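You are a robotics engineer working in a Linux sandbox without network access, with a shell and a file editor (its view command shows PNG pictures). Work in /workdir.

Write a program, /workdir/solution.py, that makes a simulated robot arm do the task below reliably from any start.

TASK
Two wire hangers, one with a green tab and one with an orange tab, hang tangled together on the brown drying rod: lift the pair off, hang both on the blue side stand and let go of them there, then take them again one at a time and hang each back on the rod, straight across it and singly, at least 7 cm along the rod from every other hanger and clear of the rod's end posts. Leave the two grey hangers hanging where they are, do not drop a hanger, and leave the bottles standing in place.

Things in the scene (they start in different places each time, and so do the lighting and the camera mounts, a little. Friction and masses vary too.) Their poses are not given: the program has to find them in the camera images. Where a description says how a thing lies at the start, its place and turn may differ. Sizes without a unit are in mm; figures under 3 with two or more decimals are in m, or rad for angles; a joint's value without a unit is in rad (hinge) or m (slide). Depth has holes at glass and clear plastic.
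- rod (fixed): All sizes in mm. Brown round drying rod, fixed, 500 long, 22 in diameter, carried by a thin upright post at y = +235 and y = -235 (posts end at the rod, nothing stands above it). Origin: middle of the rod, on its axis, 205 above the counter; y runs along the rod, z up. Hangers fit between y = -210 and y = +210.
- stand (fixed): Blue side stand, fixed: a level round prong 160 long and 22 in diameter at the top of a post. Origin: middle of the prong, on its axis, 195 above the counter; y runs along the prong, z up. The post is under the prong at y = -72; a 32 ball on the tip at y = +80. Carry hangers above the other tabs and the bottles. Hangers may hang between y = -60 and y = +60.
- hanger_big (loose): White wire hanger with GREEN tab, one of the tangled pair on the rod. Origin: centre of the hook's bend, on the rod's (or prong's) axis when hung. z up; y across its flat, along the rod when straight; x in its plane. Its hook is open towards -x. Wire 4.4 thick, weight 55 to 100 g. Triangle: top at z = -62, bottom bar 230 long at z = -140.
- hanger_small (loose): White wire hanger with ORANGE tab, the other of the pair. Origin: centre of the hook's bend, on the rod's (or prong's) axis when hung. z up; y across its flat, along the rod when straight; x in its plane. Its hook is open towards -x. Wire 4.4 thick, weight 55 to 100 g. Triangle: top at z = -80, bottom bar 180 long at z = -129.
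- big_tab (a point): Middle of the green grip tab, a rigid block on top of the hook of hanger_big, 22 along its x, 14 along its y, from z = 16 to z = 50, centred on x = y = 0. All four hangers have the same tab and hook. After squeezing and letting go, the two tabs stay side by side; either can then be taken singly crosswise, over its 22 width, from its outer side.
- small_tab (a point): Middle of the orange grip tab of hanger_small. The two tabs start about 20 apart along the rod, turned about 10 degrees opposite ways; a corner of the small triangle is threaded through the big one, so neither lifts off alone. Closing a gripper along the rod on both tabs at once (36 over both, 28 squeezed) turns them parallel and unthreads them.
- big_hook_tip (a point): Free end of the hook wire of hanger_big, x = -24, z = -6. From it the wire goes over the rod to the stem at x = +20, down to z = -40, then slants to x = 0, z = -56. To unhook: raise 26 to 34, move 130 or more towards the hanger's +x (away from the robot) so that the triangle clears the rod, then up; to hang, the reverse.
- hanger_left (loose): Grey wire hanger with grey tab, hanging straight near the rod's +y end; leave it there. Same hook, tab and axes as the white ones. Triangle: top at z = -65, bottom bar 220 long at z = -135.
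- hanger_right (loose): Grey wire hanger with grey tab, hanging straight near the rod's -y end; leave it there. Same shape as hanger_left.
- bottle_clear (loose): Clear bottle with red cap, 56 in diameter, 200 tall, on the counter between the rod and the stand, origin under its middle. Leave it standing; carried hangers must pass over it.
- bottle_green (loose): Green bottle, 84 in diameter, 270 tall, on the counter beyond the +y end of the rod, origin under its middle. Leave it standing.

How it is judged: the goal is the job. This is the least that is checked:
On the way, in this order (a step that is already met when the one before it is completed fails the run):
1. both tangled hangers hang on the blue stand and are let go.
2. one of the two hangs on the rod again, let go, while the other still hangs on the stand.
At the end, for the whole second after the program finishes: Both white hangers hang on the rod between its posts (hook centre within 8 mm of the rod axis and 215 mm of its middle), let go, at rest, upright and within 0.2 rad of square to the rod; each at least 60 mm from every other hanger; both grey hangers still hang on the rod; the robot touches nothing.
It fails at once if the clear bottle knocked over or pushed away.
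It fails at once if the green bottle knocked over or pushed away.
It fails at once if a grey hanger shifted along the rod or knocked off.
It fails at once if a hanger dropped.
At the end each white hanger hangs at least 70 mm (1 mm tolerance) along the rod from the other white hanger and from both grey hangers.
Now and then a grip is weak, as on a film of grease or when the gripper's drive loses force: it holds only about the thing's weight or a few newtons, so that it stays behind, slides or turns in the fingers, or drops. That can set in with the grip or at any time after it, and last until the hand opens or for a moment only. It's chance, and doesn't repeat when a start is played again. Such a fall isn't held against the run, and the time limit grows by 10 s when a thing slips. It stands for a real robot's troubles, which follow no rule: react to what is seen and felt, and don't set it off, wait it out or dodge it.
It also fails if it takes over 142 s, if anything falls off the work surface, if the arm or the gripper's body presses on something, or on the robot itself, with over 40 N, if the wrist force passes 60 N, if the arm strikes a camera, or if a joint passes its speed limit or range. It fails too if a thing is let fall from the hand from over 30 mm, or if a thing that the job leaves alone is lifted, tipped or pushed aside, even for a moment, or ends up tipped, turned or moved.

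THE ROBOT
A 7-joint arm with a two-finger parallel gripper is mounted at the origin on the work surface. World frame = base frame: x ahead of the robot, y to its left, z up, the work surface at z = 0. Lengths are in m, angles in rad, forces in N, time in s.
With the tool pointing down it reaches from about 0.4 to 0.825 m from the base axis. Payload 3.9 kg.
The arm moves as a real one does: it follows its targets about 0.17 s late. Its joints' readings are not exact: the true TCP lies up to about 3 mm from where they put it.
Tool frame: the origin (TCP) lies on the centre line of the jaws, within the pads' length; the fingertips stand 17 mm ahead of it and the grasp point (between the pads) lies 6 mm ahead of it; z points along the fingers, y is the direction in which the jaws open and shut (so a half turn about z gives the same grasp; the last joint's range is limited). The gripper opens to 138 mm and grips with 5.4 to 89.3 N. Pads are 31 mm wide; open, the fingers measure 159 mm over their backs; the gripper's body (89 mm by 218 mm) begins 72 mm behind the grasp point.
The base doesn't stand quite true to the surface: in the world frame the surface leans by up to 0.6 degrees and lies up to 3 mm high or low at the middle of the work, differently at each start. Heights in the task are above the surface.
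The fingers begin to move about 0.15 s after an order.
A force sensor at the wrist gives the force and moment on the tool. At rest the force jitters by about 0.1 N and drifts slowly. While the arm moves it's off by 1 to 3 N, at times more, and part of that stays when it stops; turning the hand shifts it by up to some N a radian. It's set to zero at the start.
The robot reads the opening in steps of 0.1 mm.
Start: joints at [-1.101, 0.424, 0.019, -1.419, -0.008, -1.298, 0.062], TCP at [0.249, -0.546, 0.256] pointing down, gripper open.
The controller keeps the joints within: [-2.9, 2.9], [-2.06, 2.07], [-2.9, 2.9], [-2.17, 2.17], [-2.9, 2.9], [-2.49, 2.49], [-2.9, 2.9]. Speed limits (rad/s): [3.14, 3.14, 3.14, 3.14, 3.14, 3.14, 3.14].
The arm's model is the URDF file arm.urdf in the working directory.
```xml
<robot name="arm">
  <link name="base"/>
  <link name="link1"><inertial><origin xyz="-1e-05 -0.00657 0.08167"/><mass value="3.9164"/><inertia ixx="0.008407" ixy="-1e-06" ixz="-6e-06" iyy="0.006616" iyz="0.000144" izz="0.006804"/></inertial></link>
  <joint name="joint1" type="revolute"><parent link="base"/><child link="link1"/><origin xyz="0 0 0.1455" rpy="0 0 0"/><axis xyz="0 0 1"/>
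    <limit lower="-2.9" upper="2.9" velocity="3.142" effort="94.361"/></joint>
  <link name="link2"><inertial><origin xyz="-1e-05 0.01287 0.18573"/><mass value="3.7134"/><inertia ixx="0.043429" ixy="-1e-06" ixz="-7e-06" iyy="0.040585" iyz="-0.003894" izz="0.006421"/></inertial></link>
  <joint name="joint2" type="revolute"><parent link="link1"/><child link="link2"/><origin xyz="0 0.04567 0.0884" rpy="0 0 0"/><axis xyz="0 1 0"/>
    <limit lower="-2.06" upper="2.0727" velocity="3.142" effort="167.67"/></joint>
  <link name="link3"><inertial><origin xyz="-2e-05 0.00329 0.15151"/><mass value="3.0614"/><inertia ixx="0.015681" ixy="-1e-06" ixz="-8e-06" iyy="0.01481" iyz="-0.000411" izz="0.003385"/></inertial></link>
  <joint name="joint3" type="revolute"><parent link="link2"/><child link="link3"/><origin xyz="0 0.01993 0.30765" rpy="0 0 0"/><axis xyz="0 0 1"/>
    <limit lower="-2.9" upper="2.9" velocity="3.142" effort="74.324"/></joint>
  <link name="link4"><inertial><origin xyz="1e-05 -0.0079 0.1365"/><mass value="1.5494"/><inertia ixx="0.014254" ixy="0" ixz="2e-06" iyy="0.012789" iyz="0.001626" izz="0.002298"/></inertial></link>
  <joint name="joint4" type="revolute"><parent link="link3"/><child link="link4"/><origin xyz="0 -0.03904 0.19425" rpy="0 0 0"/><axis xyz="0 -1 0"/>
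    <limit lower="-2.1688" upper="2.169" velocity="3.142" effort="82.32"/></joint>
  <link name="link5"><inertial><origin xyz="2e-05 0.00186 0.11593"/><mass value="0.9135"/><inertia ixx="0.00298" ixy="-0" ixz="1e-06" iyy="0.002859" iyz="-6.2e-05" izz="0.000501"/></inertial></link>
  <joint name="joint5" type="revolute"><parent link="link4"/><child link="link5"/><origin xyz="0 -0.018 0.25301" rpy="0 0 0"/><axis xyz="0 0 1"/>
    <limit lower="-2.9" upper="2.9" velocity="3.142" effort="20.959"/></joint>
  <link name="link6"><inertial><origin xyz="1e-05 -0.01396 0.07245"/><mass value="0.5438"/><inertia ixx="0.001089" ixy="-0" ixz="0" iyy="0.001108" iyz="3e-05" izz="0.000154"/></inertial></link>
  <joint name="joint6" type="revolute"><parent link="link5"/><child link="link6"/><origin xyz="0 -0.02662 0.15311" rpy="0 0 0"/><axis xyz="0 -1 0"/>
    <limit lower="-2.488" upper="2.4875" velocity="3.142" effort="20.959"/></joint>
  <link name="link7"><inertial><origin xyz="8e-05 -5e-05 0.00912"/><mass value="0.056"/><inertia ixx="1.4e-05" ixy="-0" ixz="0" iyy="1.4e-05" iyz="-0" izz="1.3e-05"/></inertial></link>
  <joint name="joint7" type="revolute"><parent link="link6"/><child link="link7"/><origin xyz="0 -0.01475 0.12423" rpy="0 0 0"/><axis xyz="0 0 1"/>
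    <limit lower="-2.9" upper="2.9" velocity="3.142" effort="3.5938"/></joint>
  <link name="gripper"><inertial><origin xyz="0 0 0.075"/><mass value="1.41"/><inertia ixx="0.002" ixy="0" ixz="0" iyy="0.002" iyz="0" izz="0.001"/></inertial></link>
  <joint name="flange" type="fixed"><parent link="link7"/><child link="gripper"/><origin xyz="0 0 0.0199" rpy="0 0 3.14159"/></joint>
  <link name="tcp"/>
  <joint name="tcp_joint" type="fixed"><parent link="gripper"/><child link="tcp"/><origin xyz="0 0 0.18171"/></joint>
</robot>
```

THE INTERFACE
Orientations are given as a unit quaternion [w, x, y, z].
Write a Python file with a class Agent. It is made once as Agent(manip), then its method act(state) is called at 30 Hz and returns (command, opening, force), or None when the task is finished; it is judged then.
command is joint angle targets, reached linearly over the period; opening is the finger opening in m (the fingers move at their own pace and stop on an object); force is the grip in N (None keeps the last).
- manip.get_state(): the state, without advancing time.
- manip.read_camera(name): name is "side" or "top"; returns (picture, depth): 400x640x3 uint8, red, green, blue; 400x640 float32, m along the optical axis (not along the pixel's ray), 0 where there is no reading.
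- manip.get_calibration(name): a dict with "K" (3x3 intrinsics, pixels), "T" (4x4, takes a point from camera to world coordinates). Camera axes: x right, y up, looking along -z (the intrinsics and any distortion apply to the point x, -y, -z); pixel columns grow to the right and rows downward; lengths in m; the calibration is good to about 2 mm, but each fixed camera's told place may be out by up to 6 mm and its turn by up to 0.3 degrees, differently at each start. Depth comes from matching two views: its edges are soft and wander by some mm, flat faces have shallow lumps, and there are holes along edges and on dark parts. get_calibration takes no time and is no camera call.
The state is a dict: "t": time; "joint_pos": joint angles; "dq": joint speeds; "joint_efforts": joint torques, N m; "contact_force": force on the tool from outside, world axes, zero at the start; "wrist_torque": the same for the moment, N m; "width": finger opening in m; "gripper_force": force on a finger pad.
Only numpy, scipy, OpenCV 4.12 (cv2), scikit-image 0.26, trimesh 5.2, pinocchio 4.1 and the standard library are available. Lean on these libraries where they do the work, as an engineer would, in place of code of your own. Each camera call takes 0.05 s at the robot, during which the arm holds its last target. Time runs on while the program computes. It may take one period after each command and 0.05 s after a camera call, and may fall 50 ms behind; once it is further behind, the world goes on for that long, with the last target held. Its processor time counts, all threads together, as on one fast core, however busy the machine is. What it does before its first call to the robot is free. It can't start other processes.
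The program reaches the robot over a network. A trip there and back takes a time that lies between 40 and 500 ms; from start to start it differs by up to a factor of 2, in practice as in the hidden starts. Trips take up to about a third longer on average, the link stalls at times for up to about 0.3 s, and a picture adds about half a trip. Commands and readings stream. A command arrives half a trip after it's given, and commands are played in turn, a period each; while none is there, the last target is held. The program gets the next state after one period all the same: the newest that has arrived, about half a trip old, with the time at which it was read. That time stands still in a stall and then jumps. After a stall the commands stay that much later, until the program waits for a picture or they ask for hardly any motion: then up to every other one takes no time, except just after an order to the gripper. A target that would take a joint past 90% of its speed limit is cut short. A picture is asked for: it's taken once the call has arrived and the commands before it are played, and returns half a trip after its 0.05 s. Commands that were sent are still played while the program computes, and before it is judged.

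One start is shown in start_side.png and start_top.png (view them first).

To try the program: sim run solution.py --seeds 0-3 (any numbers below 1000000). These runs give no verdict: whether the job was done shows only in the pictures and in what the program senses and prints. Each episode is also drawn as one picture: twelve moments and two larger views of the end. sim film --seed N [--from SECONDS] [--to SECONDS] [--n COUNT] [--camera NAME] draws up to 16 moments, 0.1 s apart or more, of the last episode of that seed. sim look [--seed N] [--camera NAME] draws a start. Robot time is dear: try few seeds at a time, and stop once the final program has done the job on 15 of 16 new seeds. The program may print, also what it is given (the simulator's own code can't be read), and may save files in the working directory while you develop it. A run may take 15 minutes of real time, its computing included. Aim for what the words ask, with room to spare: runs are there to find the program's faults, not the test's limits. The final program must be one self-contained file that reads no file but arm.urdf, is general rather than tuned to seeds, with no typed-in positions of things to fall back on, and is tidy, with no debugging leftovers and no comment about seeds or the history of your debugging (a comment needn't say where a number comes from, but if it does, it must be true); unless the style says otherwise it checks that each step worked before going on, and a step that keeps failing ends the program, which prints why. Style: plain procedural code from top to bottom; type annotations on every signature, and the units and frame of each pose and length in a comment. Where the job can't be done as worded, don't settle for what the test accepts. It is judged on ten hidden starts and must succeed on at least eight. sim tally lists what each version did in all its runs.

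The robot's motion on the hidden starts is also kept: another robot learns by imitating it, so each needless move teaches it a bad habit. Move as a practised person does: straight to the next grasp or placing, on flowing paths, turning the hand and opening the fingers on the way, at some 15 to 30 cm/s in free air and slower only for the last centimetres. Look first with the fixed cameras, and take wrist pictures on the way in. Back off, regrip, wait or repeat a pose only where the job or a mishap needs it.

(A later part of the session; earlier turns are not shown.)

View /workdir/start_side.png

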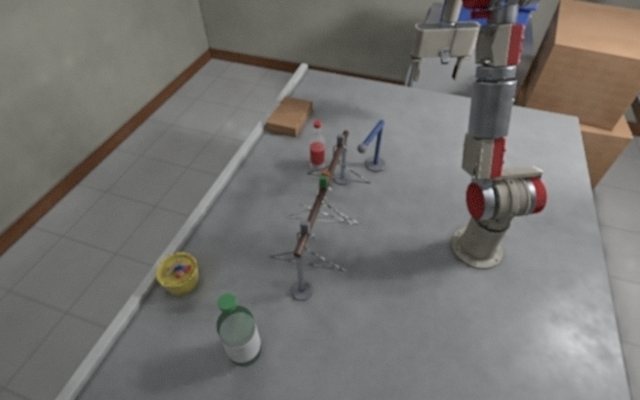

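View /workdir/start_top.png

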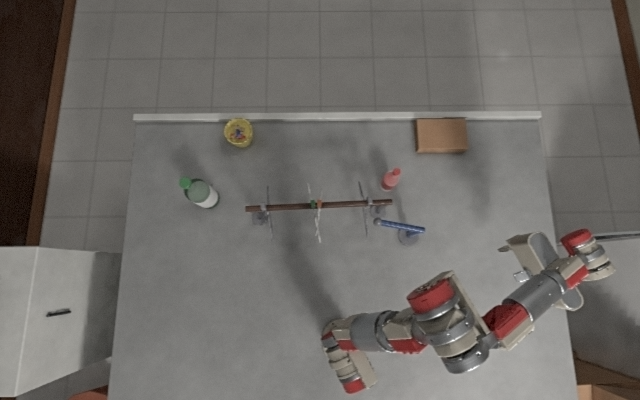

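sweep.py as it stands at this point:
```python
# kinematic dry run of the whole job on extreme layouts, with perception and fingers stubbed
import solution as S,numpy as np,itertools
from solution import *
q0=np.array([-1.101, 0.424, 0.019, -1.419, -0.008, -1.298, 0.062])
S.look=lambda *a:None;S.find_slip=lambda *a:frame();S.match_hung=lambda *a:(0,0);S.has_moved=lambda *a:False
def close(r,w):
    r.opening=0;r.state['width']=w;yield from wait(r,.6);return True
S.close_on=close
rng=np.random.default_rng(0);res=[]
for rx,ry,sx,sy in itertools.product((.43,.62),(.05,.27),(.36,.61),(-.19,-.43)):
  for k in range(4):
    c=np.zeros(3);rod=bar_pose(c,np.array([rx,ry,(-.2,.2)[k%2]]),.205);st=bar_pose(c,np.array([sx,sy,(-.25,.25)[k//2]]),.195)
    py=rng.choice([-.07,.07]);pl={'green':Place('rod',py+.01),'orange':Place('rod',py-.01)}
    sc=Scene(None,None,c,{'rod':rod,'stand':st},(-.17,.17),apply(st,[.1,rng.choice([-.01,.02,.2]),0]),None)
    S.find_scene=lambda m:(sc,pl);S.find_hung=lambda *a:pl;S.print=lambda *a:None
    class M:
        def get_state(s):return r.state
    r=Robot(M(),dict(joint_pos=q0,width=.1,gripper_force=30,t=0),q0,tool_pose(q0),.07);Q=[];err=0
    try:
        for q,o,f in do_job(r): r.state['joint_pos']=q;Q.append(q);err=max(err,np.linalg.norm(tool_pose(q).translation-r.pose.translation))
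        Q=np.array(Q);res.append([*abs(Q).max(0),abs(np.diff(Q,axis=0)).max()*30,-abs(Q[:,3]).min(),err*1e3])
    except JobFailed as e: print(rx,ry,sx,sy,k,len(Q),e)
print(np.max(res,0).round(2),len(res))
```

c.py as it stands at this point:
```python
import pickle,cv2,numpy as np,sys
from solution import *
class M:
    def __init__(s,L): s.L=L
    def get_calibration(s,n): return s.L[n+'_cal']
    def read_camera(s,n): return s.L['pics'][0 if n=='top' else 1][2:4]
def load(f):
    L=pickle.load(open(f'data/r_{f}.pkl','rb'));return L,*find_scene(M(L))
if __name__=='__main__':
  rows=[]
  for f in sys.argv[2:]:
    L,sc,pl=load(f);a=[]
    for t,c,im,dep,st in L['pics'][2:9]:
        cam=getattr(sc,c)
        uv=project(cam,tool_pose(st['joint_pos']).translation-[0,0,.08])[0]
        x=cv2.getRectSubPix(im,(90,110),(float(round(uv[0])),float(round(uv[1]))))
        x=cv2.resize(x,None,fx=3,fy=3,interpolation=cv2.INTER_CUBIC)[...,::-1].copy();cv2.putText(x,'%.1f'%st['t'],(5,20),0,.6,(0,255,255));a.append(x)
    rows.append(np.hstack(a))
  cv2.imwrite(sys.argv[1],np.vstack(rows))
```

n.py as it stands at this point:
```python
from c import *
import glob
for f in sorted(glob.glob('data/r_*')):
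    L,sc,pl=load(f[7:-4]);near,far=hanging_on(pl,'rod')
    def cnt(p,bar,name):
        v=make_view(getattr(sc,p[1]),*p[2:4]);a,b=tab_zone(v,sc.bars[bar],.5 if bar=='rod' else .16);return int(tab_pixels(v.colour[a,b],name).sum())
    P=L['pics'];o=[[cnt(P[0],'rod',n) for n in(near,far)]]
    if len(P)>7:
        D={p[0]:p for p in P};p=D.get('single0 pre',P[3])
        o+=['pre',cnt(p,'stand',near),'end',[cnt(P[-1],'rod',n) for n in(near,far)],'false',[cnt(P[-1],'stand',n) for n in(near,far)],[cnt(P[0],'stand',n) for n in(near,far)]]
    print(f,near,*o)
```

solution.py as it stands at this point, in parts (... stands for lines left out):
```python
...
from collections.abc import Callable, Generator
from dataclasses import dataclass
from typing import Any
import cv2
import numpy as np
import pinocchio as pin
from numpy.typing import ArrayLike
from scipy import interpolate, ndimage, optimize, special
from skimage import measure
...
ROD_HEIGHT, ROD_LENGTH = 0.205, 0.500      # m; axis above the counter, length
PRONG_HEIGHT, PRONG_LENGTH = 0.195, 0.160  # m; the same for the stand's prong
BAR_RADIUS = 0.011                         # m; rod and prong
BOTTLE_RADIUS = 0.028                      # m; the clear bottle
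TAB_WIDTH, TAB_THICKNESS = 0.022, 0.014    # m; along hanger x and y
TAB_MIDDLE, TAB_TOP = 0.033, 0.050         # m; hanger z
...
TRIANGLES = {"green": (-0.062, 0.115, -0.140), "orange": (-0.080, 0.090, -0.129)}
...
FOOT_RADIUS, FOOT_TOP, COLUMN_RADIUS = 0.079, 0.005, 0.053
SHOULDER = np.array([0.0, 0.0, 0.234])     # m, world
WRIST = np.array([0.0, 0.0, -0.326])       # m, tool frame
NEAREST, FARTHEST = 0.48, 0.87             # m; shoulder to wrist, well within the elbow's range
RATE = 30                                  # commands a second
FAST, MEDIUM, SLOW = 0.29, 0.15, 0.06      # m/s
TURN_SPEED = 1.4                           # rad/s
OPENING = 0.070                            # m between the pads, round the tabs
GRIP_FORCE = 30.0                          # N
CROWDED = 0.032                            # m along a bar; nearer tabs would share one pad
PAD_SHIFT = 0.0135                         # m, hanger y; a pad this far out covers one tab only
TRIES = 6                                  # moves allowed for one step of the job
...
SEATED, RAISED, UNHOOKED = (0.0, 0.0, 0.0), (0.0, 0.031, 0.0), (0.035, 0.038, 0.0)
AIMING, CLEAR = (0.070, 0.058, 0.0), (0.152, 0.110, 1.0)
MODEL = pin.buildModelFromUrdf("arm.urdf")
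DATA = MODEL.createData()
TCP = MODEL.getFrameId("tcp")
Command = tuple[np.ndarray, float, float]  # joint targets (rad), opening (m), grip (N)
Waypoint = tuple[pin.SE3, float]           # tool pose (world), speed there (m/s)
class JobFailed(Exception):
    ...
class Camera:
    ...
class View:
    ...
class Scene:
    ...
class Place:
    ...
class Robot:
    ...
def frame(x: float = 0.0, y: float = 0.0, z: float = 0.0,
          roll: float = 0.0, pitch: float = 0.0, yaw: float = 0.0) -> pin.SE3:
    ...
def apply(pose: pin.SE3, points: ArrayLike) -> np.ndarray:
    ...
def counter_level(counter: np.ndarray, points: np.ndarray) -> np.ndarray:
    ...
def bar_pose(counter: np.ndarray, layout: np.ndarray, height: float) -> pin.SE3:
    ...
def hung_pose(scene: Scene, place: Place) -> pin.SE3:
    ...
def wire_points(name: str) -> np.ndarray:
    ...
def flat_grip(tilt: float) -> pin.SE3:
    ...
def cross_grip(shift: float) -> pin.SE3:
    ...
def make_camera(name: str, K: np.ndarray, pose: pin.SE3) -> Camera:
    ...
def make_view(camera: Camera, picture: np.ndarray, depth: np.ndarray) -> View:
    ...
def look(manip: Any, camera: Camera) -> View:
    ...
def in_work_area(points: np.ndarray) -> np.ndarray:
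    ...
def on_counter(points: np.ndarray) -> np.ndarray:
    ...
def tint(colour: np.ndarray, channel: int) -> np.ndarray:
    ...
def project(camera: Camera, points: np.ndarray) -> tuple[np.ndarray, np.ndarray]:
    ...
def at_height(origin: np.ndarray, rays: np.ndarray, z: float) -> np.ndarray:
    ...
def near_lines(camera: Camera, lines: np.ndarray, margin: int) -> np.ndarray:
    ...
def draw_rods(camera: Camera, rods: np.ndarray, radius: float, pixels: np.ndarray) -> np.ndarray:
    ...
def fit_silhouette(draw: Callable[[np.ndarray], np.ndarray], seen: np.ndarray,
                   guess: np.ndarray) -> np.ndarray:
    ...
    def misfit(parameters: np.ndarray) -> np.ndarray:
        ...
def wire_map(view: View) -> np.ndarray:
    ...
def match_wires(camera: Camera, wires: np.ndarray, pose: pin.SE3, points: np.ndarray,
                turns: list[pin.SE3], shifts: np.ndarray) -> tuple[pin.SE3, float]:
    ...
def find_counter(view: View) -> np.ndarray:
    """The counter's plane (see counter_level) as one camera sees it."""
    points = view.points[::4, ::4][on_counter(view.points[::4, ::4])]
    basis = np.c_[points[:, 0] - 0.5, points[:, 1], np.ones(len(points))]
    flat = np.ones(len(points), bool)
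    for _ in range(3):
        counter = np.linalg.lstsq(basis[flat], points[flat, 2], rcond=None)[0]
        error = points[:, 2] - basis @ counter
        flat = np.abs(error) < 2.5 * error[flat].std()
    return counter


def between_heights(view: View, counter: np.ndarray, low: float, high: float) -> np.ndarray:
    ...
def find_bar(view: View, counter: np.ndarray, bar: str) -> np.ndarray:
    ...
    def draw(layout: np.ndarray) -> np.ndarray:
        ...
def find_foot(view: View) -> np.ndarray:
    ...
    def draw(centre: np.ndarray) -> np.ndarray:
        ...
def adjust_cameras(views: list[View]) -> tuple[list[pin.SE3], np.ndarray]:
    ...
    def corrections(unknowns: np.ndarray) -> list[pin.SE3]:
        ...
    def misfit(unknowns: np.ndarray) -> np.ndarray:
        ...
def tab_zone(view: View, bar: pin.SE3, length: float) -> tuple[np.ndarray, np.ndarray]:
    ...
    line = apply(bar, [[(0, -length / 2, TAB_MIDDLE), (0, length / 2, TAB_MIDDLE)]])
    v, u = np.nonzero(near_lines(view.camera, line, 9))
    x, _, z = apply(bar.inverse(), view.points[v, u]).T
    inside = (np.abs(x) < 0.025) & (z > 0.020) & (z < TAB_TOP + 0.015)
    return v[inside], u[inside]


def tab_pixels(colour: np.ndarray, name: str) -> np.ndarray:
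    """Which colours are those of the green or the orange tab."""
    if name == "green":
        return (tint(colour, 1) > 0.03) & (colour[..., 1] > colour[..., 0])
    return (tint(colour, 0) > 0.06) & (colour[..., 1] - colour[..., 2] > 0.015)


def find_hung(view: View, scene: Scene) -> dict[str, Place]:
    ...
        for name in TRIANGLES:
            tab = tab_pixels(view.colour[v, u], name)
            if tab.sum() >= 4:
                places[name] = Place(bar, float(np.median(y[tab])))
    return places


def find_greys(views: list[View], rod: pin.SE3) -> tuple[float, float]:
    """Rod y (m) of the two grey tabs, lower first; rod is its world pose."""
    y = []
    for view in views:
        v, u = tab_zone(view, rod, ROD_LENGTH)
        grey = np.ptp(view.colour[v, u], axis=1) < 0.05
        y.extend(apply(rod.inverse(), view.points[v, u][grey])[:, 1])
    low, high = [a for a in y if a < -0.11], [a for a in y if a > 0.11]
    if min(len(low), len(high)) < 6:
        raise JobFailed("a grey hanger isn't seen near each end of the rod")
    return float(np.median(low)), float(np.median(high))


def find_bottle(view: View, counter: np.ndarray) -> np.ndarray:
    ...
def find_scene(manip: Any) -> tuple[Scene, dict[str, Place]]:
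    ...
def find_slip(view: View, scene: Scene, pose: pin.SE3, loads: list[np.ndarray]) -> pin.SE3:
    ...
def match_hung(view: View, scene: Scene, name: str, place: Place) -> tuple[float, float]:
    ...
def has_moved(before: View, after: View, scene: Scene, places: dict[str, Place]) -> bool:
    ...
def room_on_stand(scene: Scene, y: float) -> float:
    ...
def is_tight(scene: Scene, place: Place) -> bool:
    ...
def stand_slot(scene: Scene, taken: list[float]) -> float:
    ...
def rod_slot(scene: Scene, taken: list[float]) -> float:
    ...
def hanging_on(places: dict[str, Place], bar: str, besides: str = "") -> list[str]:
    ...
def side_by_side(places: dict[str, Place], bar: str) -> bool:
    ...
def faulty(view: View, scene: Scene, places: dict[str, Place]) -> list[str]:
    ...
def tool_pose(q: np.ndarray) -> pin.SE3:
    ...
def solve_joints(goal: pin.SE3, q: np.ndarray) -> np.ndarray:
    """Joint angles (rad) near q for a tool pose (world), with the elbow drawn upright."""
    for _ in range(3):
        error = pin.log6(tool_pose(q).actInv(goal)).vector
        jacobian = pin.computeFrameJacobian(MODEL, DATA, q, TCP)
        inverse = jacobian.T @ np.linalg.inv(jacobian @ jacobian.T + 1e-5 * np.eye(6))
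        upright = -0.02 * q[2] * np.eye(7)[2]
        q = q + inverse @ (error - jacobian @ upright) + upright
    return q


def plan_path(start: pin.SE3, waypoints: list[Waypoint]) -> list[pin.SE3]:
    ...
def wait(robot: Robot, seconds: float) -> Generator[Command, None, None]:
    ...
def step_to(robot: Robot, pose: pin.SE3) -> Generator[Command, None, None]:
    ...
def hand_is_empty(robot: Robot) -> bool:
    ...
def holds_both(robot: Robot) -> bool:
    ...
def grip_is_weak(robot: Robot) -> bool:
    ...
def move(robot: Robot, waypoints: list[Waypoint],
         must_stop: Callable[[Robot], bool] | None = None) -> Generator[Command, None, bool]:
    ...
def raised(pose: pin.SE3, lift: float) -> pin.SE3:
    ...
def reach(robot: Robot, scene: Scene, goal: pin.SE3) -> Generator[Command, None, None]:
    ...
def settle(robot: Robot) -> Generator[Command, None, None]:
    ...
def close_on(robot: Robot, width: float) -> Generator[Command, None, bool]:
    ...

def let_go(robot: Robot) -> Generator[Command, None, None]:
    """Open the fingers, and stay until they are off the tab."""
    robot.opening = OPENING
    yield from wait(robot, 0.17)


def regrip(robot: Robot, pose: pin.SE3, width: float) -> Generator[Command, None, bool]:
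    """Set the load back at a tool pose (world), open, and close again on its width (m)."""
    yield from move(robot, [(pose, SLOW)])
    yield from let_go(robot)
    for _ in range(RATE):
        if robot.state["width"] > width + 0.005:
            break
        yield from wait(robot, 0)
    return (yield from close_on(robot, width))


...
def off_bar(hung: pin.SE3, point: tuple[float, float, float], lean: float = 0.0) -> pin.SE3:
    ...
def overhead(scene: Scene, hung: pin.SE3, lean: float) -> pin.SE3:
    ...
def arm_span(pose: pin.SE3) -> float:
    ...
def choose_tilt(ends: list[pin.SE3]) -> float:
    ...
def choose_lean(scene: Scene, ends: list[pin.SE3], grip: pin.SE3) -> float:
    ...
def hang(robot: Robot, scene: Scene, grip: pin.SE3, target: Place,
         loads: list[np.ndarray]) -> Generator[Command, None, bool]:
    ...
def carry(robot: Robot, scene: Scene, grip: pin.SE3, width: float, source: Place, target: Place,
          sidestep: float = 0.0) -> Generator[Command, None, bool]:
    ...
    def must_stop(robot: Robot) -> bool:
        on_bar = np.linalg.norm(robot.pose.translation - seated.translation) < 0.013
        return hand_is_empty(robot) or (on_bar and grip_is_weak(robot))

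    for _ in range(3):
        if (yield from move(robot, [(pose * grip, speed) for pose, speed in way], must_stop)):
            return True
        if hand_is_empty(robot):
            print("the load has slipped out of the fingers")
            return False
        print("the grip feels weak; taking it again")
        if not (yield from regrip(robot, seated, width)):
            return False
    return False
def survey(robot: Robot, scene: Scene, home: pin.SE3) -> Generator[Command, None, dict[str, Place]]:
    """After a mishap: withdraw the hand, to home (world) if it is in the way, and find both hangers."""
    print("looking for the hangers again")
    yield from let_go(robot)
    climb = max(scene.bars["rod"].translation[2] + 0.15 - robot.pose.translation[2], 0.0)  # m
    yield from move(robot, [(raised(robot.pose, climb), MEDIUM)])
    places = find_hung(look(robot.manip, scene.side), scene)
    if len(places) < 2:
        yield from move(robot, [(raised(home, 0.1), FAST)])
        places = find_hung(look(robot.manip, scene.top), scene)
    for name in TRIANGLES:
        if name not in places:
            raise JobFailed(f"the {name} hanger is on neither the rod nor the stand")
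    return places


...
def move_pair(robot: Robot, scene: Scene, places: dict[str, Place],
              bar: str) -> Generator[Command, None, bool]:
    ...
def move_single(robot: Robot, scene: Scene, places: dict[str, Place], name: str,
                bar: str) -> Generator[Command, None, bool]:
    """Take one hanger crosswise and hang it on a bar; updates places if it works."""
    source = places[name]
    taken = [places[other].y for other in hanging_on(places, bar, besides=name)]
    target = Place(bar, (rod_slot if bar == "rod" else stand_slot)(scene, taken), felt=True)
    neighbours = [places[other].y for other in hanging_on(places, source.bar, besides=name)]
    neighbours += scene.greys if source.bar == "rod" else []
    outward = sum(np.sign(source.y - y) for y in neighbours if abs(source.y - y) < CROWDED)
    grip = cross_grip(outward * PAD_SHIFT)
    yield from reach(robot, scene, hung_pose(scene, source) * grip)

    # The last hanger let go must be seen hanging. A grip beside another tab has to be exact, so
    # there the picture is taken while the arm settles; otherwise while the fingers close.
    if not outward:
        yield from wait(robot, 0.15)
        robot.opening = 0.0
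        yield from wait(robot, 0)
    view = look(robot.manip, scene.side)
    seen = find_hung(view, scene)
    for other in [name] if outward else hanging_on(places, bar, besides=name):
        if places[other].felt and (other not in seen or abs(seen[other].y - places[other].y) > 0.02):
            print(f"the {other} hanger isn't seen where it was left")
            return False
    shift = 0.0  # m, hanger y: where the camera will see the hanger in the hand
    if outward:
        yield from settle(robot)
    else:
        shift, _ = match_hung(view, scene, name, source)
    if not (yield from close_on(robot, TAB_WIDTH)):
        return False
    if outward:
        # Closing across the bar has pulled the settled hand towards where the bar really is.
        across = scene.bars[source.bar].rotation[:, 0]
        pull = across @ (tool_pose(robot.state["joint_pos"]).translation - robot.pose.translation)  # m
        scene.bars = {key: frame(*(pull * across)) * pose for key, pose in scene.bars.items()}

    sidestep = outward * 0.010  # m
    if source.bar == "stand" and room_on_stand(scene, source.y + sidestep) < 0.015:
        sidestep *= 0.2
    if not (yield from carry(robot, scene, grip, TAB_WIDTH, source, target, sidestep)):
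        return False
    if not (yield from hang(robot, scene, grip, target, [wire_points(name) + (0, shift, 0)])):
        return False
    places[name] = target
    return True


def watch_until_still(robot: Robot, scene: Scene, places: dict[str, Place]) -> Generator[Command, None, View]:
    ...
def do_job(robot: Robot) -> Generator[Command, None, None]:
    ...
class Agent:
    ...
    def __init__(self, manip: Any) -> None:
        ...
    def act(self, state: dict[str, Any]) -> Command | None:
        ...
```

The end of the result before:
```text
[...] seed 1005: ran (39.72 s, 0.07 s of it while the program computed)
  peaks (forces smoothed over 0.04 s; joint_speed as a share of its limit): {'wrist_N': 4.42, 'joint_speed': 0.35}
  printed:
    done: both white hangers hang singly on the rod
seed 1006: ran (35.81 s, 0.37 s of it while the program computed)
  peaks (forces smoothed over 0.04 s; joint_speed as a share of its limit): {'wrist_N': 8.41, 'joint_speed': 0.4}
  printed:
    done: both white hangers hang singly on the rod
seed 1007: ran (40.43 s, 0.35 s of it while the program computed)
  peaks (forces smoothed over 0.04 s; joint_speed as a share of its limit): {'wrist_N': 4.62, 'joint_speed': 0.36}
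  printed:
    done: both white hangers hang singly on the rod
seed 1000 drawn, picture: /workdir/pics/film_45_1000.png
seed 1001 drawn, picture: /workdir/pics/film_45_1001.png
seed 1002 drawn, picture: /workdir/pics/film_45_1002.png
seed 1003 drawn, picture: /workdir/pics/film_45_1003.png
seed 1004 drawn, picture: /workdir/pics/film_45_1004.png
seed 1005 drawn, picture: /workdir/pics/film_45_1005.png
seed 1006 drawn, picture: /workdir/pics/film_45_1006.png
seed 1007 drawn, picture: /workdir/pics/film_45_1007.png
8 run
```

```bash
cd /workdir; sim film --seed 1000 --from 4 --to 54 --n 16; cat solution.py devtail.py > dev.py; sim run dev.py --seeds 1000
```

```text
picture: /workdir/pics/part_0_1000.png
seed 1000: ran (39.53 s, 0.15 s of it while the program computed)
  peaks (forces smoothed over 0.04 s; joint_speed as a share of its limit): {'wrist_N': 6.2, 'joint_speed': 0.39}
  printed:
    rod [482.4 264.9 202. ] stand [ 527.9 -270.3  195.3] {'green': -23, 'orange': -40} [-178.   180.3] bottle [  5.8 117.5  -1.9] slot 0 room 61
      grip t=5.9 27.9 err [ 2.1 -3.4  0.6]
      match [4. 0. 0.] [ 0. -0.  0.] 0.6
      grip t=16.1 21.8 err [-1.1 -0.1 -0. ]
      match [8. 0. 2.] [ 0. -0.  0.] 0.56
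      match [ 0. -6.  0.] [ 0.   0.  -2.9] 0.56
      grip t=27.9 21.8 err [-0.3  0.1  0.2]
      match [ 4.  0. -2.] [-0.  -2.1  0. ] 0.61
      end {'green': 64, 'orange': -57} pictures 11
      match [ 0. -4.  0.] [ 0. -0.  0.] 0.67
      match [ 0. -2.  0.] [ 0. -0.  0.] 0.56
    done: both white hangers hang singly on the rod
    data/r_2463754.pkl min force 29.986324310302734
seed 1000 drawn, picture: /workdir/pics/film_46_1000.png
1 run
```

View /workdir/pics/part_0_1000.png

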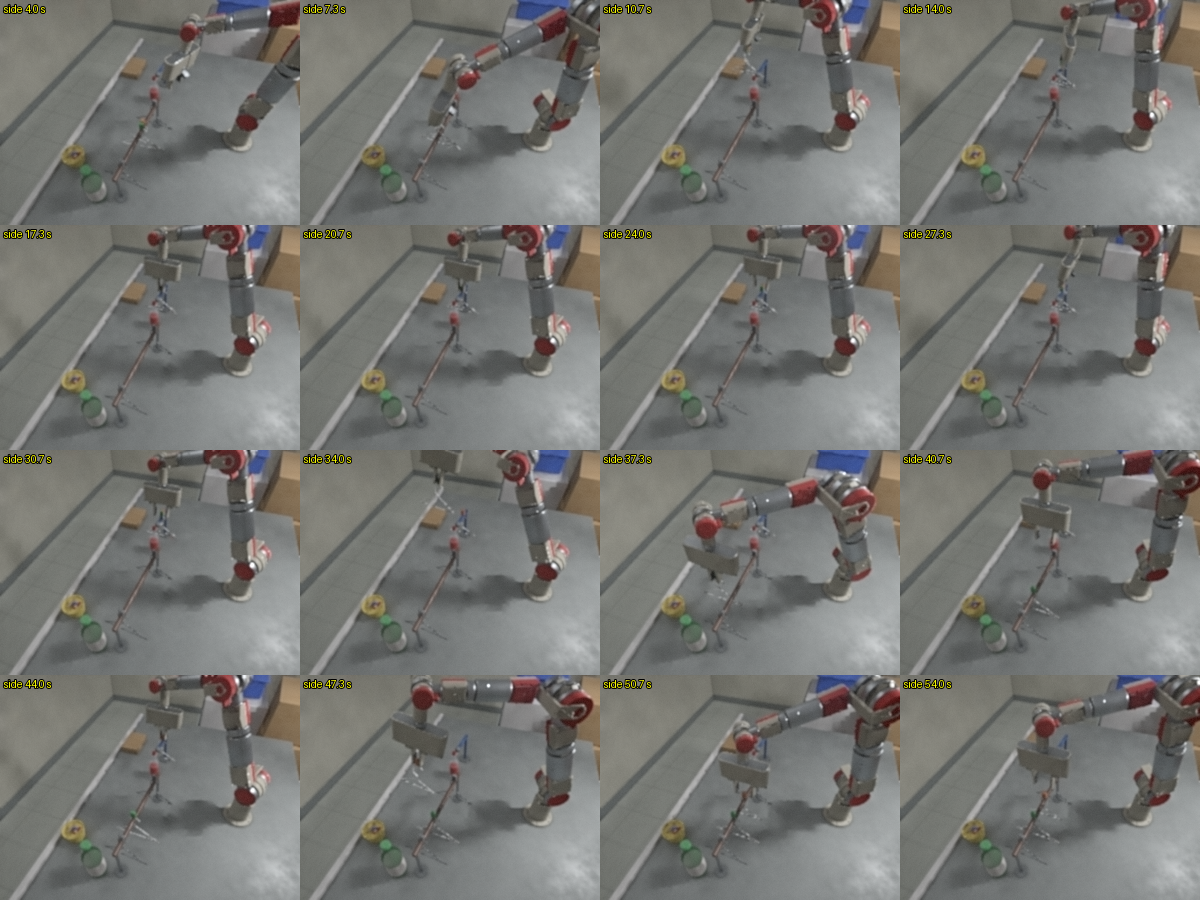

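```bash
cd /workdir; python - <<'E'
s=open('solution.py').read()
def rep(a,b,n=1):
    global s
    assert s.count(a)==n,(a,s.count(a))
    s=s.replace(a,b)
rep('''def regrip(robot: Robot, pose: pin.SE3, width: float) -> Generator[Command, None, bool]:
    """Set the load back at a tool pose (world), open, and close again on its width (m)."""
    yield from move(robot, [(pose, SLOW)])
''','''def regrip(robot: Robot, width: float) -> Generator[Command, None, bool]:
    """Open, and close again on something of this width (m)."""
''')
rep('''    for _ in range(3):
        if (yield from move(robot, [(pose * grip''','''    for attempt in range(3):
        if attempt and not (yield from regrip(robot, width)):
            return False
        if (yield from move(robot, [(pose * grip''')
rep('''        print("the grip feels weak; taking it again")
        if not (yield from regrip(robot, seated, width)):
            return False
''','''        print(f"the grip feels weak ({robot.state['gripper_force']:.0f} N); setting the load back")
        yield from move(robot, [(seated, SLOW)])
''')
open('solution.py','w').write(s)
E
python sweep.py; sim run solution.py --seeds 2000-2007 | grep -v drawn
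```

```text
[ 1.1   0.86  0.48  2.08  0.61  1.81  2.77  1.42 -0.58  0.  ] 64
seed 2000: ran (41.51 s, 0.13 s of it while the program computed)
  peaks (forces smoothed over 0.04 s; joint_speed as a share of its limit): {'wrist_N': 5.34, 'joint_speed': 0.38}
  printed:
    done: both white hangers hang singly on the rod
seed 2001: ran (37.23 s, 0.37 s of it while the program computed)
  peaks (forces smoothed over 0.04 s; joint_speed as a share of its limit): {'wrist_N': 6.51, 'joint_speed': 0.38}
  printed:
    done: both white hangers hang singly on the rod
seed 2002: ran (72.52 s, 0.28 s of it while the program computed)
  peaks (forces smoothed over 0.04 s; joint_speed as a share of its limit): {'wrist_N': 5.29, 'joint_speed': 0.39}
  printed:
    the orange hanger isn't seen where it was left
    looking for the hangers again
    the orange hanger isn't seen where it was left
    looking for the hangers again
    the orange hanger isn't seen where it was left
    looking for the hangers again
    done: both white hangers hang singly on the rod
seed 2003: ran (43.25 s, 0.28 s of it while the program computed)
  peaks (forces smoothed over 0.04 s; joint_speed as a share of its limit): {'wrist_N': 4.93, 'joint_speed': 0.37}
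  printed:
    done: both white hangers hang singly on the rod
seed 2004: ran (39.46 s, 0.14 s of it while the program computed)
  peaks (forces smoothed over 0.04 s; joint_speed as a share of its limit): {'wrist_N': 5.22, 'joint_speed': 0.36}
  printed:
    done: both white hangers hang singly on the rod
seed 2005: ran (35.12 s, 0.33 s of it while the program computed)
  peaks (forces smoothed over 0.04 s; joint_speed as a share of its limit): {'wrist_N': 4.75, 'joint_speed': 0.37}
  printed:
    done: both white hangers hang singly on the rod
seed 2006: ran (38.5 s, 0.3 s of it while the program computed)
  peaks (forces smoothed over 0.04 s; joint_speed as a share of its limit): {'wrist_N': 6.18, 'joint_speed': 0.41}
  printed:
    done: both white hangers hang singly on the rod
seed 2007: ran (40.56 s, 0.21 s of it while the program computed)
  peaks (forces smoothed over 0.04 s; joint_speed as a share of its limit): {'wrist_N': 7.9, 'joint_speed': 0.37}
  printed:
    done: both white hangers hang singly on the rod
8 run
```

```bash
cd /workdir; cat solution.py devtail.py > dev.py; sim run dev.py --seeds 2002 | tee o.txt; f=$(grep -o 'r_[0-9]*' o.txt | cut -c3-); cat > z.py <<'E'
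from c import *
np.set_printoptions(precision=2,suppress=True,linewidth=220)
L,sc,pl=load(sys.argv[1]);p=L['pics'][3];v=make_view(sc.side,*p[2:4])
print(find_hung(v,sc));u0,v0=project(sc.side,apply(sc.bars['stand'],[0,stand_slot(sc,[])+.007,.033]))[0].round().astype(int)
s=np.s_[v0-6:v0+7,u0-5:u0+6]
print(tint(v.colour[s],0));print(v.colour[s][...,1]-v.colour[s][...,2]);P=apply(sc.bars['stand'].inverse(),v.points[s])*1e3;print(P[...,2].round());print(P[...,1].round())
cv2.imwrite('a.png',cv2.resize(p[2][max(v0-30,0):v0+40,u0-40:u0+40,::-1],None,fx=10,fy=10,interpolation=cv2.INTER_NEAREST))
E
python z.py $f
```

View /workdir/a.png

```text
seed 2002: ran (64.5 s, 0.18 s of it while the program computed)
  peaks (forces smoothed over 0.04 s; joint_speed as a share of its limit): {'wrist_N': 5.3, 'joint_speed': 0.39}
  printed:
    rod [477.1 102.8 206. ] stand [ 354.1 -397.7  196.8] {'green': -44, 'orange': -24} [-181.7  174.6] bottle [151.6 279.5  -1.9] slot 0 room 61
      grip t=5.6 28.2 err [-0.3 -0.3  0.1]
      match [8. 0. 8.] [0.  2.1 0. ] 0.45
    the orange hanger isn't seen where it was left
    looking for the hangers again
      grip t=23.0 27.9 err [-1.7 -1.4  0.2]
    the orange hanger isn't seen where it was left
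    looking for the hangers again
      grip t=33.7 27.9 err [-2.3 -1.8  0.2]
    the orange hanger isn't seen where it was left
    looking for the hangers again
      grip t=44.3 27.9 err [-2.4 -1.7  0.2]
    the orange hanger isn't seen where it was left
    looking for the hangers again
      grip t=54.9 27.9 err [-0.2 -0.3  0.2]
    the orange hanger isn't seen where it was left
    looking for the hangers again
    giving up: the hangers couldn't both be hung well on the rod
    data/r_2721976.pkl min force 29.984334111213684
seed 2002 drawn, picture: /workdir/pics/film_55_2002.png
1 run
{'orange': Place(bar='rod', y=0.15187282666044657, felt=False)}
[[ 0.01  0.02  0.03  0.05  0.06  0.07  0.08  0.06  0.04  0.02 -0.  ]
 [ 0.01  0.02  0.04  0.06  0.08  0.09  0.1   0.09  0.06  0.04  0.01]
 [ 0.01  0.03  0.05  0.08  0.11  0.14  0.13  0.11  0.09  0.06  0.02]
 [ 0.01  0.03  0.06  0.1   0.16  0.17  0.17  0.14  0.11  0.07  0.04]
 [ 0.02  0.03  0.06  0.12  0.19  0.23  0.23  0.19  0.13  0.07  0.04]
 [ 0.02  0.03  0.06  0.12  0.22  0.25  0.25  0.19  0.12  0.07  0.03]
 [ 0.02  0.03  0.07  0.13  0.23  0.24  0.2   0.17  0.11  0.06  0.03]
 [ 0.02  0.04  0.08  0.14  0.19  0.2   0.19  0.15  0.1   0.05  0.03]
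 [ 0.02  0.04  0.08  0.14  0.18  0.19  0.17  0.13  0.08  0.05  0.03]
 [ 0.02  0.04  0.08  0.12  0.15  0.16  0.15  0.12  0.08  0.05  0.03]
 [ 0.02  0.03  0.06  0.09  0.11  0.13  0.12  0.09  0.07  0.05  0.03]
 [ 0.01  0.02  0.03  0.05  0.08  0.09  0.07  0.06  0.06  0.04  0.03]
 [-0.   -0.    0.    0.01  0.03  0.03  0.04  0.03  0.03  0.02  0.02]]
[[ 0.01  0.01  0.01  0.02  0.04  0.05  0.06  0.06  0.05  0.04  0.02]
 [ 0.01  0.01  0.02  0.03  0.04  0.05  0.06  0.06  0.06  0.04  0.02]
 [ 0.01  0.01  0.02  0.03  0.05  0.06  0.06  0.06  0.05  0.04  0.02]
 [ 0.01  0.01  0.02  0.04  0.06  0.07  0.07  0.06  0.05  0.03  0.01]
 [ 0.01  0.01  0.02  0.03  0.06  0.08  0.08  0.07  0.04  0.02  0.  ]
 [ 0.01  0.01  0.02  0.04  0.06  0.07  0.07  0.06  0.03  0.01 -0.01]
 [ 0.    0.01  0.02  0.04  0.07  0.07  0.05  0.05  0.02  0.01 -0.01]
 [ 0.01  0.01  0.02  0.04  0.05  0.06  0.04  0.04  0.01  0.   -0.01]
 [ 0.    0.01  0.02  0.04  0.05  0.05  0.04  0.02  0.01 -0.   -0.01]
 [ 0.    0.01  0.01  0.02  0.03  0.04  0.03  0.03  0.01 -0.   -0.  ]
 [-0.   -0.    0.    0.01  0.01  0.01  0.01  0.01  0.    0.   -0.  ]
 [-0.01 -0.01 -0.01 -0.02 -0.01 -0.01  0.    0.    0.   -0.   -0.  ]
 [-0.02 -0.02 -0.03 -0.05 -0.04 -0.03 -0.01 -0.01 -0.01 -0.    0.  ]]
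[[-202. -198. -188. -172.  815.  815.  815.  815.  815.  815.  815.]
 [-194. -194. -181.  815.  815.  815.  815.   34.   29.  815.  815.]
 [-193. -195. -174.  815.  815.  815.   42.   44.   48.   40.   34.]
 [-197. -196. -167.  815.  815.   28.   43.   44.   46.   43.   38.]
 [-201. -190.  815.  -86.  -11.  815.   40.   41.   43.   42.   37.]
 [-193. -183.  815.  -72.   -3.   30.   37.   38.   39.   39.   33.]
 [-188. -174.  815.  -46.    7.   27.   35.   33.   35.   34.   27.]
 [-185.  815.  815.  815.   13.   25.   31.   32.   33.   27.   22.]
 [ 815.  815.  815.  815.   17.   25.   29.   27.   23.   22.   17.]
 [ 815.  815.  815.   -0.   18.   24.   21.   22.   22.   18.   14.]
 [ 815.  815.   -8.   10.   18.   17.   19.   17.   16.   15.   13.]
 [ 815.  -16.   -4.   13.   13.   11.   19.   15.   15.   10.  815.]
 [ 815.  -16.   -2.    8.   11.   14.    9.    9.    4.    2.    4.]]
[[-372. -369. -356. -334. 1158. 1158. 1158. 1158. 1158. 1158. 1158.]
 [-353. -356. -338. 1158. 1158. 1158. 1158.  -23.  -32. 1158. 1158.]
 [-344. -349. -320. 1158. 1158. 1158.   -3.   -2.    2.  -11.  -22.]
 [-342. -343. -302. 1158. 1158.  -17.    4.    3.    5.   -2.  -10.]
 [-340. -327. 1158. -177.  -68. 1158.    4.    5.    6.    3.   -7.]
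 [-322. -309. 1158. -149.  -50.   -3.    6.    7.    6.    4.   -6.]
 [-308. -289. 1158. -105.  -28.   -1.    9.    4.    5.    2.   -9.]
 [-296. 1158. 1158. 1158.  -15.    2.    8.    8.    8.   -1.  -10.]
 [1158. 1158. 1158. 1158.   -3.    7.   11.    6.   -1.   -3.  -13.]
 [1158. 1158. 1158.  -20.    4.   12.    5.    5.    4.   -4.  -12.]
 [1158. 1158.  -24.    1.   10.    7.    8.    4.   -0.   -3.   -7.]
 [1158.  -28.  -12.   10.    9.    4.   13.    7.    4.   -4. 1158.]
 [1158.  -21.   -4.    9.   12.   13.    6.    3.   -5.  -10.   -8.]]
```

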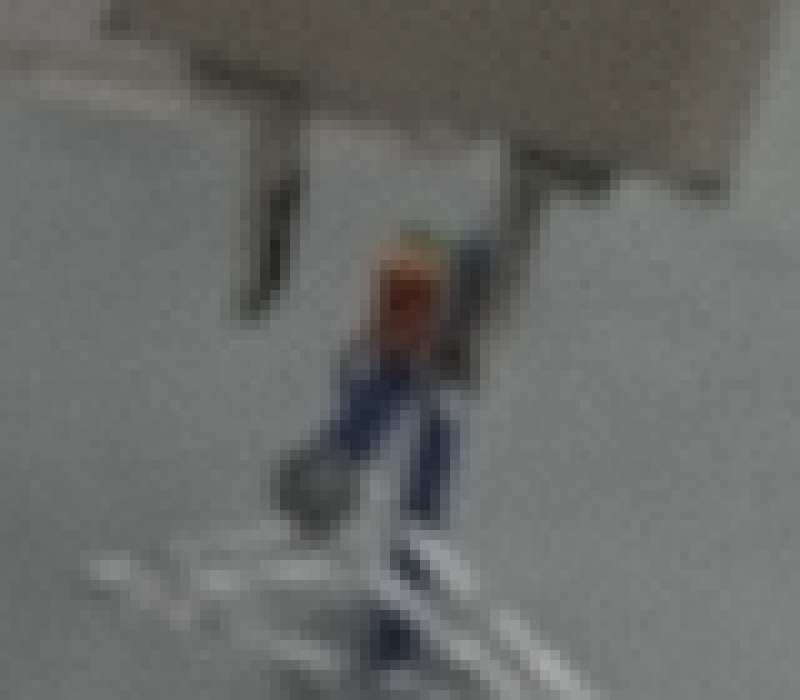

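```bash
cd /workdir; cat > n.py <<'E'
from c import *
import glob
def cand(v,sc,bar,name,zmin):
    a,b=tab_zone(v,sc.bars[bar],.5 if bar=='rod' else .16);P=apply(sc.bars[bar].inverse(),v.points[a,b])
    k=tab_pixels(v.colour[a,b],name)&(P[:,2]>zmin);y=P[k,1];out=[]
    for _ in range(2):
        if not len(y): out.append(0);continue
        near=abs(y[:,None]-y)<.015;i=near.sum(1).argmax();out.append(int(near[i].sum()));y=y[abs(y-y[i])>.03]
    return out
for zmin in(.02,.026,.03):
  T={'top':[],'pre':[],'rod':[],'stand':[]};F=[]
  for f in sorted(glob.glob('data/r_*')):
    L,sc,pl=load(f[7:-4]);near,far=hanging_on(pl,'rod')
    for i,p in enumerate(L['pics']):
        v=make_view(getattr(sc,p[1]),*p[2:4])
        for n in(near,far):
            r,s=cand(v,sc,'rod',n,zmin),cand(v,sc,'stand',n,zmin)
            F.append((max(r[1],s[1],min(r[0],s[0])),f[7:-4],i,n))
            if i==0:T['top'].append(r[0])
            if i==3 and n==near and not p[0] and len(L['pics'])>7:T['pre'].append(s[0])
            if i==len(L['pics'])-1 and p[1]=='side':T['rod'].append(r[0])
  print(zmin,{k:sorted(v)[:6] for k,v in T.items()},sorted(F)[::-1][:8])
E
python n.py
```

```text
0.02 {'top': [13, 14, 16, 17, 18, 18], 'pre': [11, 21, 22, 22, 28, 29], 'rod': [34, 36, 44, 44, 45, 45], 'stand': []} [(13, '2589015', 24, 'orange'), (13, '2515986', 10, 'orange'), (11, '2667995', 9, 'orange'), (10, '2836184', 9, 'orange'), (10, '2760927', 9, 'orange'), (10, '2533299', 9, 'orange'), (9, '2542129', 7, 'orange'), (9, '2533299', 8, 'orange')]
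0.026 {'top': [12, 12, 14, 14, 15, 15], 'pre': [11, 16, 17, 18, 24, 24], 'rod': [27, 27, 35, 35, 36, 36], 'stand': []} [(9, '2667995', 9, 'orange'), (9, '2589015', 24, 'orange'), (7, '2760927', 15, 'orange'), (7, '2667995', 8, 'orange'), (7, '2515986', 10, 'orange'), (6, '2760927', 9, 'orange'), (6, '2589015', 17, 'orange'), (6, '2542129', 10, 'orange')]
0.03 {'top': [9, 11, 11, 12, 12, 12], 'pre': [8, 13, 13, 14, 18, 20], 'rod': [22, 22, 28, 30, 30, 30], 'stand': []} [(8, '2589015', 24, 'orange'), (7, '2667995', 9, 'orange'), (7, '2515986', 10, 'orange'), (6, '2667995', 8, 'orange'), (6, '2589015', 17, 'orange'), (6, '2542129', 10, 'orange'), (6, '2501164', 2, 'orange'), (5, '2659049', 11, 'orange')]
```

```bash
cd /workdir; cat > n.py <<'E'
from c import *
import glob
def cand(v,sc,bar,name):
    a,b=tab_zone(v,sc.bars[bar],.5 if bar=='rod' else .16);P=apply(sc.bars[bar].inverse(),v.points[a,b]);c=v.colour[a,b]
    w=np.maximum(np.minimum(tint(c,0)-TH,4*(c[:,1]-c[:,2])) if name=='orange' else np.minimum(tint(c,1)-.03,c[:,1]-c[:,0]),0)
    y=P[w>0,1];w=w[w>0];out=[]
    for _ in range(2):
        if not len(y): out.append(0);continue
        s=(abs(y[:,None]-y)<.015)@w;i=s.argmax();out.append(round(float(s[i]),2));k=abs(y-y[i])>.03;y,w=y[k],w[k]
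    return out
D=[]
for f in sorted(glob.glob('data/r_*')):
    L,sc,pl=load(f[7:-4])
    D.append((f,L,sc,pl,[make_view(getattr(sc,p[1]),*p[2:4]) for p in L['pics']]))
for TH,n in((.06,'orange'),(.08,'orange'),(.1,'orange'),(.1,'green')):
  T={'top':[],'pre':[],'rod':[]};F=[]
  for f,L,sc,pl,V in D:
    near,far=hanging_on(pl,'rod')
    for i,(p,v) in enumerate(zip(L['pics'],V)):
            r,s=cand(v,sc,'rod',n),cand(v,sc,'stand',n)
            F.append((max(r[1],s[1],min(r[0],s[0])),f[7:-4],i,p[1]))
            if i==0:T['top'].append(r[0])
            if i==3 and n==near and not p[0] and len(L['pics'])>7:T['pre'].append(s[0])
            if i==len(L['pics'])-1 and p[1]=='side':T['rod'].append(r[0])
  print(TH,n,{k:sorted(v)[:6] for k,v in T.items()},sorted(F)[::-1][:6])
E
python n.py
```

```text
0.06 orange {'top': [0.61, 0.65, 0.88, 0.98, 1.0, 1.05], 'pre': [0.58, 1.53, 1.9, 2.19, 2.8, 2.81], 'rod': [3.84, 4.62, 4.95, 5.43, 5.97, 7.44]} [(0.76, '2589015', 17, 'top'), (0.4, '2836184', 9, 'side'), (0.36, '2853783', 9, 'side'), (0.31, '2589015', 24, 'side'), (0.27, '2853783', 8, 'side'), (0.26, '2659049', 11, 'side')]
0.08 orange {'top': [0.24, 0.41, 0.5, 0.53, 0.54, 0.54], 'pre': [0.26, 1.01, 1.45, 1.57, 2.07, 2.33], 'rod': [3.16, 3.36, 3.68, 4.71, 4.89, 5.91]} [(0.69, '2589015', 17, 'top'), (0.29, '2853783', 9, 'side'), (0.2, '2836184', 9, 'side'), (0.19, '2853783', 8, 'side'), (0.17, '2853783', 7, 'side'), (0.17, '2589015', 24, 'side')]
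0.1 orange {'top': [0.05, 0.14, 0.17, 0.18, 0.18, 0.22], 'pre': [0.07, 0.6, 0.98, 1.09, 1.46, 1.78], 'rod': [1.9, 2.48, 2.76, 3.81, 3.99, 4.35]} [(0.64, '2589015', 17, 'top'), (0.21, '2853783', 9, 'side'), (0.14, '2853783', 7, 'side'), (0.12, '2853783', 8, 'side'), (0.1, '2589015', 24, 'side'), (0.1, '2501164', 9, 'side')]
0.1 green {'top': [0.16, 0.35, 0.35, 0.46, 0.48, 0.49], 'pre': [1.61, 1.64, 2.27, 3.54], 'rod': [1.18, 2.65, 2.77, 2.96, 3.43, 3.6]} [(0.18, '2501487', 4, 'side'), (0.12, '2760927', 4, 'side'), (0.11, '2527532', 5, 'side'), (0.08, '2659049', 5, 'side'), (0.06, '2386100', 5, 'side'), (0.05, '2460658', 5, 'side')]
```

```bash
cd /workdir; python - <<'E'
s=open('solution.py').read()
def rep(a,b,n=1):
    global s
    assert s.count(a)==n,(a,s.count(a))
    s=s.replace(a,b)
def between(a,b,new):
    global s
    i=s.index(a);j=s.index(b,i);s=s[:i]+new+s[j:]
between('def tab_pixels','def find_greys','''def tab_votes(view: View, scene: Scene, name: str, bar: str) -> tuple[np.ndarray, np.ndarray]:
    """Bar y (m) of the tab-high pixels over a bar, and how strongly each has a tab's colour."""
    v, u = tab_zone(view, scene.bars[bar], ROD_LENGTH if bar == "rod" else PRONG_LENGTH)
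    colour = view.colour[v, u]
    red, green, blue = colour.T
    if name == "green":
        votes = 3 * np.minimum(tint(colour, 1) - 0.03, green - red)
    else:  # stronger than the brown rod, and yellower than the red bottle
        votes = np.minimum(tint(colour, 0) - 0.06, 4 * (green - blue))
    return apply(scene.bars[bar].inverse(), view.points[v, u])[votes > 0, 1], votes[votes > 0]


def is_seen_at(view: View, scene: Scene, name: str, place: Place) -> bool:
    """Whether a white hanger's tab shows within 25 mm of a place."""
    y, votes = tab_votes(view, scene, name, place.bar)
    return bool(votes[np.abs(y - place.y) < 0.025].sum() > 0.2)


def find_hung(view: View, scene: Scene) -> dict[str, Place]:
    """The places of the white hangers whose tabs show clearly on the rod or the stand."""
    places = {}
    for name in TRIANGLES:
        best = 0.45
        for bar in scene.bars:
            y, votes = tab_votes(view, scene, name, bar)
            together = np.abs(y[:, None] - y) < 0.015
            totals = together @ votes
            if totals.max(initial=0.0) > best:
                best, tab = totals.max(), together[totals.argmax()]
                places[name] = Place(bar, float(np.average(y[tab], weights=votes[tab])))
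    return places


''')
rep('''    seen = find_hung(view, scene)
''','')
rep('(other not in seen or abs(seen[other].y - places[other].y) > 0.02)','not is_seen_at(view, scene, other, places[other])')
rep('''        places = find_hung(look(robot.manip, scene.top), scene)
''','''        for camera in (scene.side, scene.top):
            places |= find_hung(look(robot.manip, camera), scene)
''')
open('solution.py','w').write(s)
E
cat > n.py <<'E'
from c import *
import glob
for f in sorted(glob.glob('data/r_*')):
    L,sc,pl=load(f[7:-4]);near,far=hanging_on(pl,'rod');P=L['pics'];V=lambda p:make_view(getattr(sc,p[1]),*p[2:4])
    sh=lambda d:{k[0]:(p.bar[0],round(p.y*1e3)) for k,p in d.items()}
    o=[sh(pl),len(find_hung(V(P[0]),sc)),len(find_hung(V(P[1]),sc))]
    if len(P)>7 and not P[3][0]:
        e=find_hung(V(P[-1]),sc)
        o+=[is_seen_at(V(P[3]),sc,near,Place('stand',stand_slot(sc,[])+.007)),is_seen_at(V(P[5]),sc,near,Place('rod',rod_slot(sc,[]))),sh(e),(np.linspace(*sc.greys,4)[1:3]*1e3).round(),faulty(V(P[-1]),sc,e)]
    elif len(P)<=7:o+=[[sh(find_hung(V(p),sc)) for p in P[2:]]]
    print(f[7:-4],*o)
E
python n.py
```

```text
2314747 {'g': ('r', 25), 'o': ('r', 45)} 2 2
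2386100 {'g': ('r', -27), 'o': ('r', -8)} 2 2 True True {'g': ('r', -65), 'o': ('r', 47)} [-71.  46.] []
2426492 {'g': ('r', 36), 'o': ('r', 57)} 2 2 True False {'g': ('r', -49), 'o': ('r', 55)} [-53.  52.] []
2460658 {'g': ('r', -44), 'o': ('r', -26)} 2 2 True True {'g': ('r', -35), 'o': ('r', 78)} [-40.  74.] []
2463754 {'g': ('r', -22), 'o': ('r', -41)} 2 2 True True {'g': ('r', 64), 'o': ('r', -58)} [-59.  61.] []
2501164 {'g': ('r', 35), 'o': ('r', 13)} 2 2
2501487 {'g': ('r', -2), 'o': ('r', 16)} 2 2 True True {'g': ('r', -62), 'o': ('r', 61)} [-64.  56.] []
2504676 {'g': ('r', -2), 'o': ('r', -22)} 2 2
2512363 {'g': ('r', 38), 'o': ('r', 57)} 2 2 True False {'g': ('s', -6)} [-54.  63.] []
2513671 {'g': ('r', -24), 'o': ('r', -5)} 2 2
2515986 {'g': ('r', -16), 'o': ('r', -39)} 2 2 True True {'g': ('r', 67), 'o': ('r', -35)} [-43.  59.] []
2516921 {'g': ('r', -18), 'o': ('r', 3)} 2 2
2527532 {'g': ('r', 5), 'o': ('r', -17)} 2 2
2533299 {'g': ('r', -55), 'o': ('r', -36)} 2 2 True True {'g': ('r', -59), 'o': ('r', 59)} [-60.  60.] []
2542129 {'g': ('r', -57), 'o': ('r', -37)} 2 2 True True {'g': ('r', -53), 'o': ('r', 65)} [-56.  60.] []
2544780 {'g': ('r', -4), 'o': ('r', 15)} 2 2 [{}, {}]
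2589015 {'g': ('r', 50), 'o': ('r', 32)} 2 2
2589486 {'g': ('r', 27), 'o': ('r', 45)} 2 2 [{}, {}]
2597233 {'g': ('r', -1), 'o': ('r', 17)} 2 2 True True {'g': ('r', -41), 'o': ('r', 63)} [-43.  56.] []
2651843 {'g': ('r', -31), 'o': ('r', -54)} 2 2 True True {'g': ('r', 53)} [-56.  49.] []
2658697 {'g': ('r', -3), 'o': ('r', 14)} 2 2 True True {'g': ('r', -70), 'o': ('r', 44)} [-77.  36.] []
2659049 {'g': ('r', 3), 'o': ('r', 24)} 2 2 True True {'g': ('r', -49), 'o': ('r', 70)} [-56.  68.] []
2667995 {'g': ('r', 14), 'o': ('r', 35)} 2 2 True True {'g': ('r', -47), 'o': ('r', 72)} [-49.  66.] []
2721976 {'g': ('r', -44), 'o': ('r', -25)} 2 2 True False {'g': ('s', -11), 'o': ('s', 10)} [-63.  56.] []
2760927 {'g': ('r', -21), 'o': ('r', 0)} 2 2 True True {'g': ('r', -28), 'o': ('r', 84)} [-36.  78.] []
2779650 {'g': ('r', 0), 'o': ('r', -18)} 2 2
2836184 {'g': ('r', 34), 'o': ('r', 56)} 2 2 True True {'g': ('r', -38), 'o': ('r', 63)} [-43.  55.] []
2853783 {'g': ('r', 68), 'o': ('r', 46)} 2 2 True True {'g': ('r', 57), 'o': ('r', -54)} [-56.  52.] []
2875552 {'g': ('r', -47), 'o': ('r', -23)} 2 2 True True {'g': ('r', -50), 'o': ('r', 69)} [-55.  64.] []
2882145 {'g': ('r', 3), 'o': ('r', 24)} 2 2
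```

```bash
cd /workdir; sim run solution.py --seeds 2002,3000-3007 | grep -v drawn
```

```text
seed 2002: ran (40.63 s, 0.32 s of it while the program computed)
  peaks (forces smoothed over 0.04 s; joint_speed as a share of its limit): {'wrist_N': 5.49, 'joint_speed': 0.36}
  printed:
    done: both white hangers hang singly on the rod
seed 3000: ran (38.92 s, 0.33 s of it while the program computed)
  peaks (forces smoothed over 0.04 s; joint_speed as a share of its limit): {'wrist_N': 5.53, 'joint_speed': 0.36}
  printed:
    done: both white hangers hang singly on the rod
seed 3001: ran (37.14 s, 0.33 s of it while the program computed)
  peaks (forces smoothed over 0.04 s; joint_speed as a share of its limit): {'wrist_N': 4.69, 'joint_speed': 0.37}
  printed:
    done: both white hangers hang singly on the rod
seed 3002: ran (45.8 s, 0.3 s of it while the program computed)
  peaks (forces smoothed over 0.04 s; joint_speed as a share of its limit): {'wrist_N': 5.15, 'joint_speed': 0.43}
  printed:
    done: both white hangers hang singly on the rod
seed 3003: ran (38.13 s, 0.13 s of it while the program computed)
  peaks (forces smoothed over 0.04 s; joint_speed as a share of its limit): {'wrist_N': 4.07, 'joint_speed': 0.39}
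  printed:
    done: both white hangers hang singly on the rod
seed 3004: ran (36.81 s, 0.33 s of it while the program computed)
  peaks (forces smoothed over 0.04 s; joint_speed as a share of its limit): {'wrist_N': 4.25, 'joint_speed': 0.38}
  printed:
    done: both white hangers hang singly on the rod
seed 3005: ran (36.43 s, 0.12 s of it while the program computed)
  peaks (forces smoothed over 0.04 s; joint_speed as a share of its limit): {'wrist_N': 4.9, 'joint_speed': 0.38}
  printed:
    done: both white hangers hang singly on the rod
seed 3006: ran (38.38 s, 0.21 s of it while the program computed)
  peaks (forces smoothed over 0.04 s; joint_speed as a share of its limit): {'wrist_N': 7.12, 'joint_speed': 0.38}
  printed:
    done: both white hangers hang singly on the rod
seed 3007: ran (44.23 s, 0.17 s of it while the program computed)
  peaks (forces smoothed over 0.04 s; joint_speed as a share of its limit): {'wrist_N': 5.1, 'joint_speed': 0.36}
  printed:
    done: both white hangers hang singly on the rod
9 run
```

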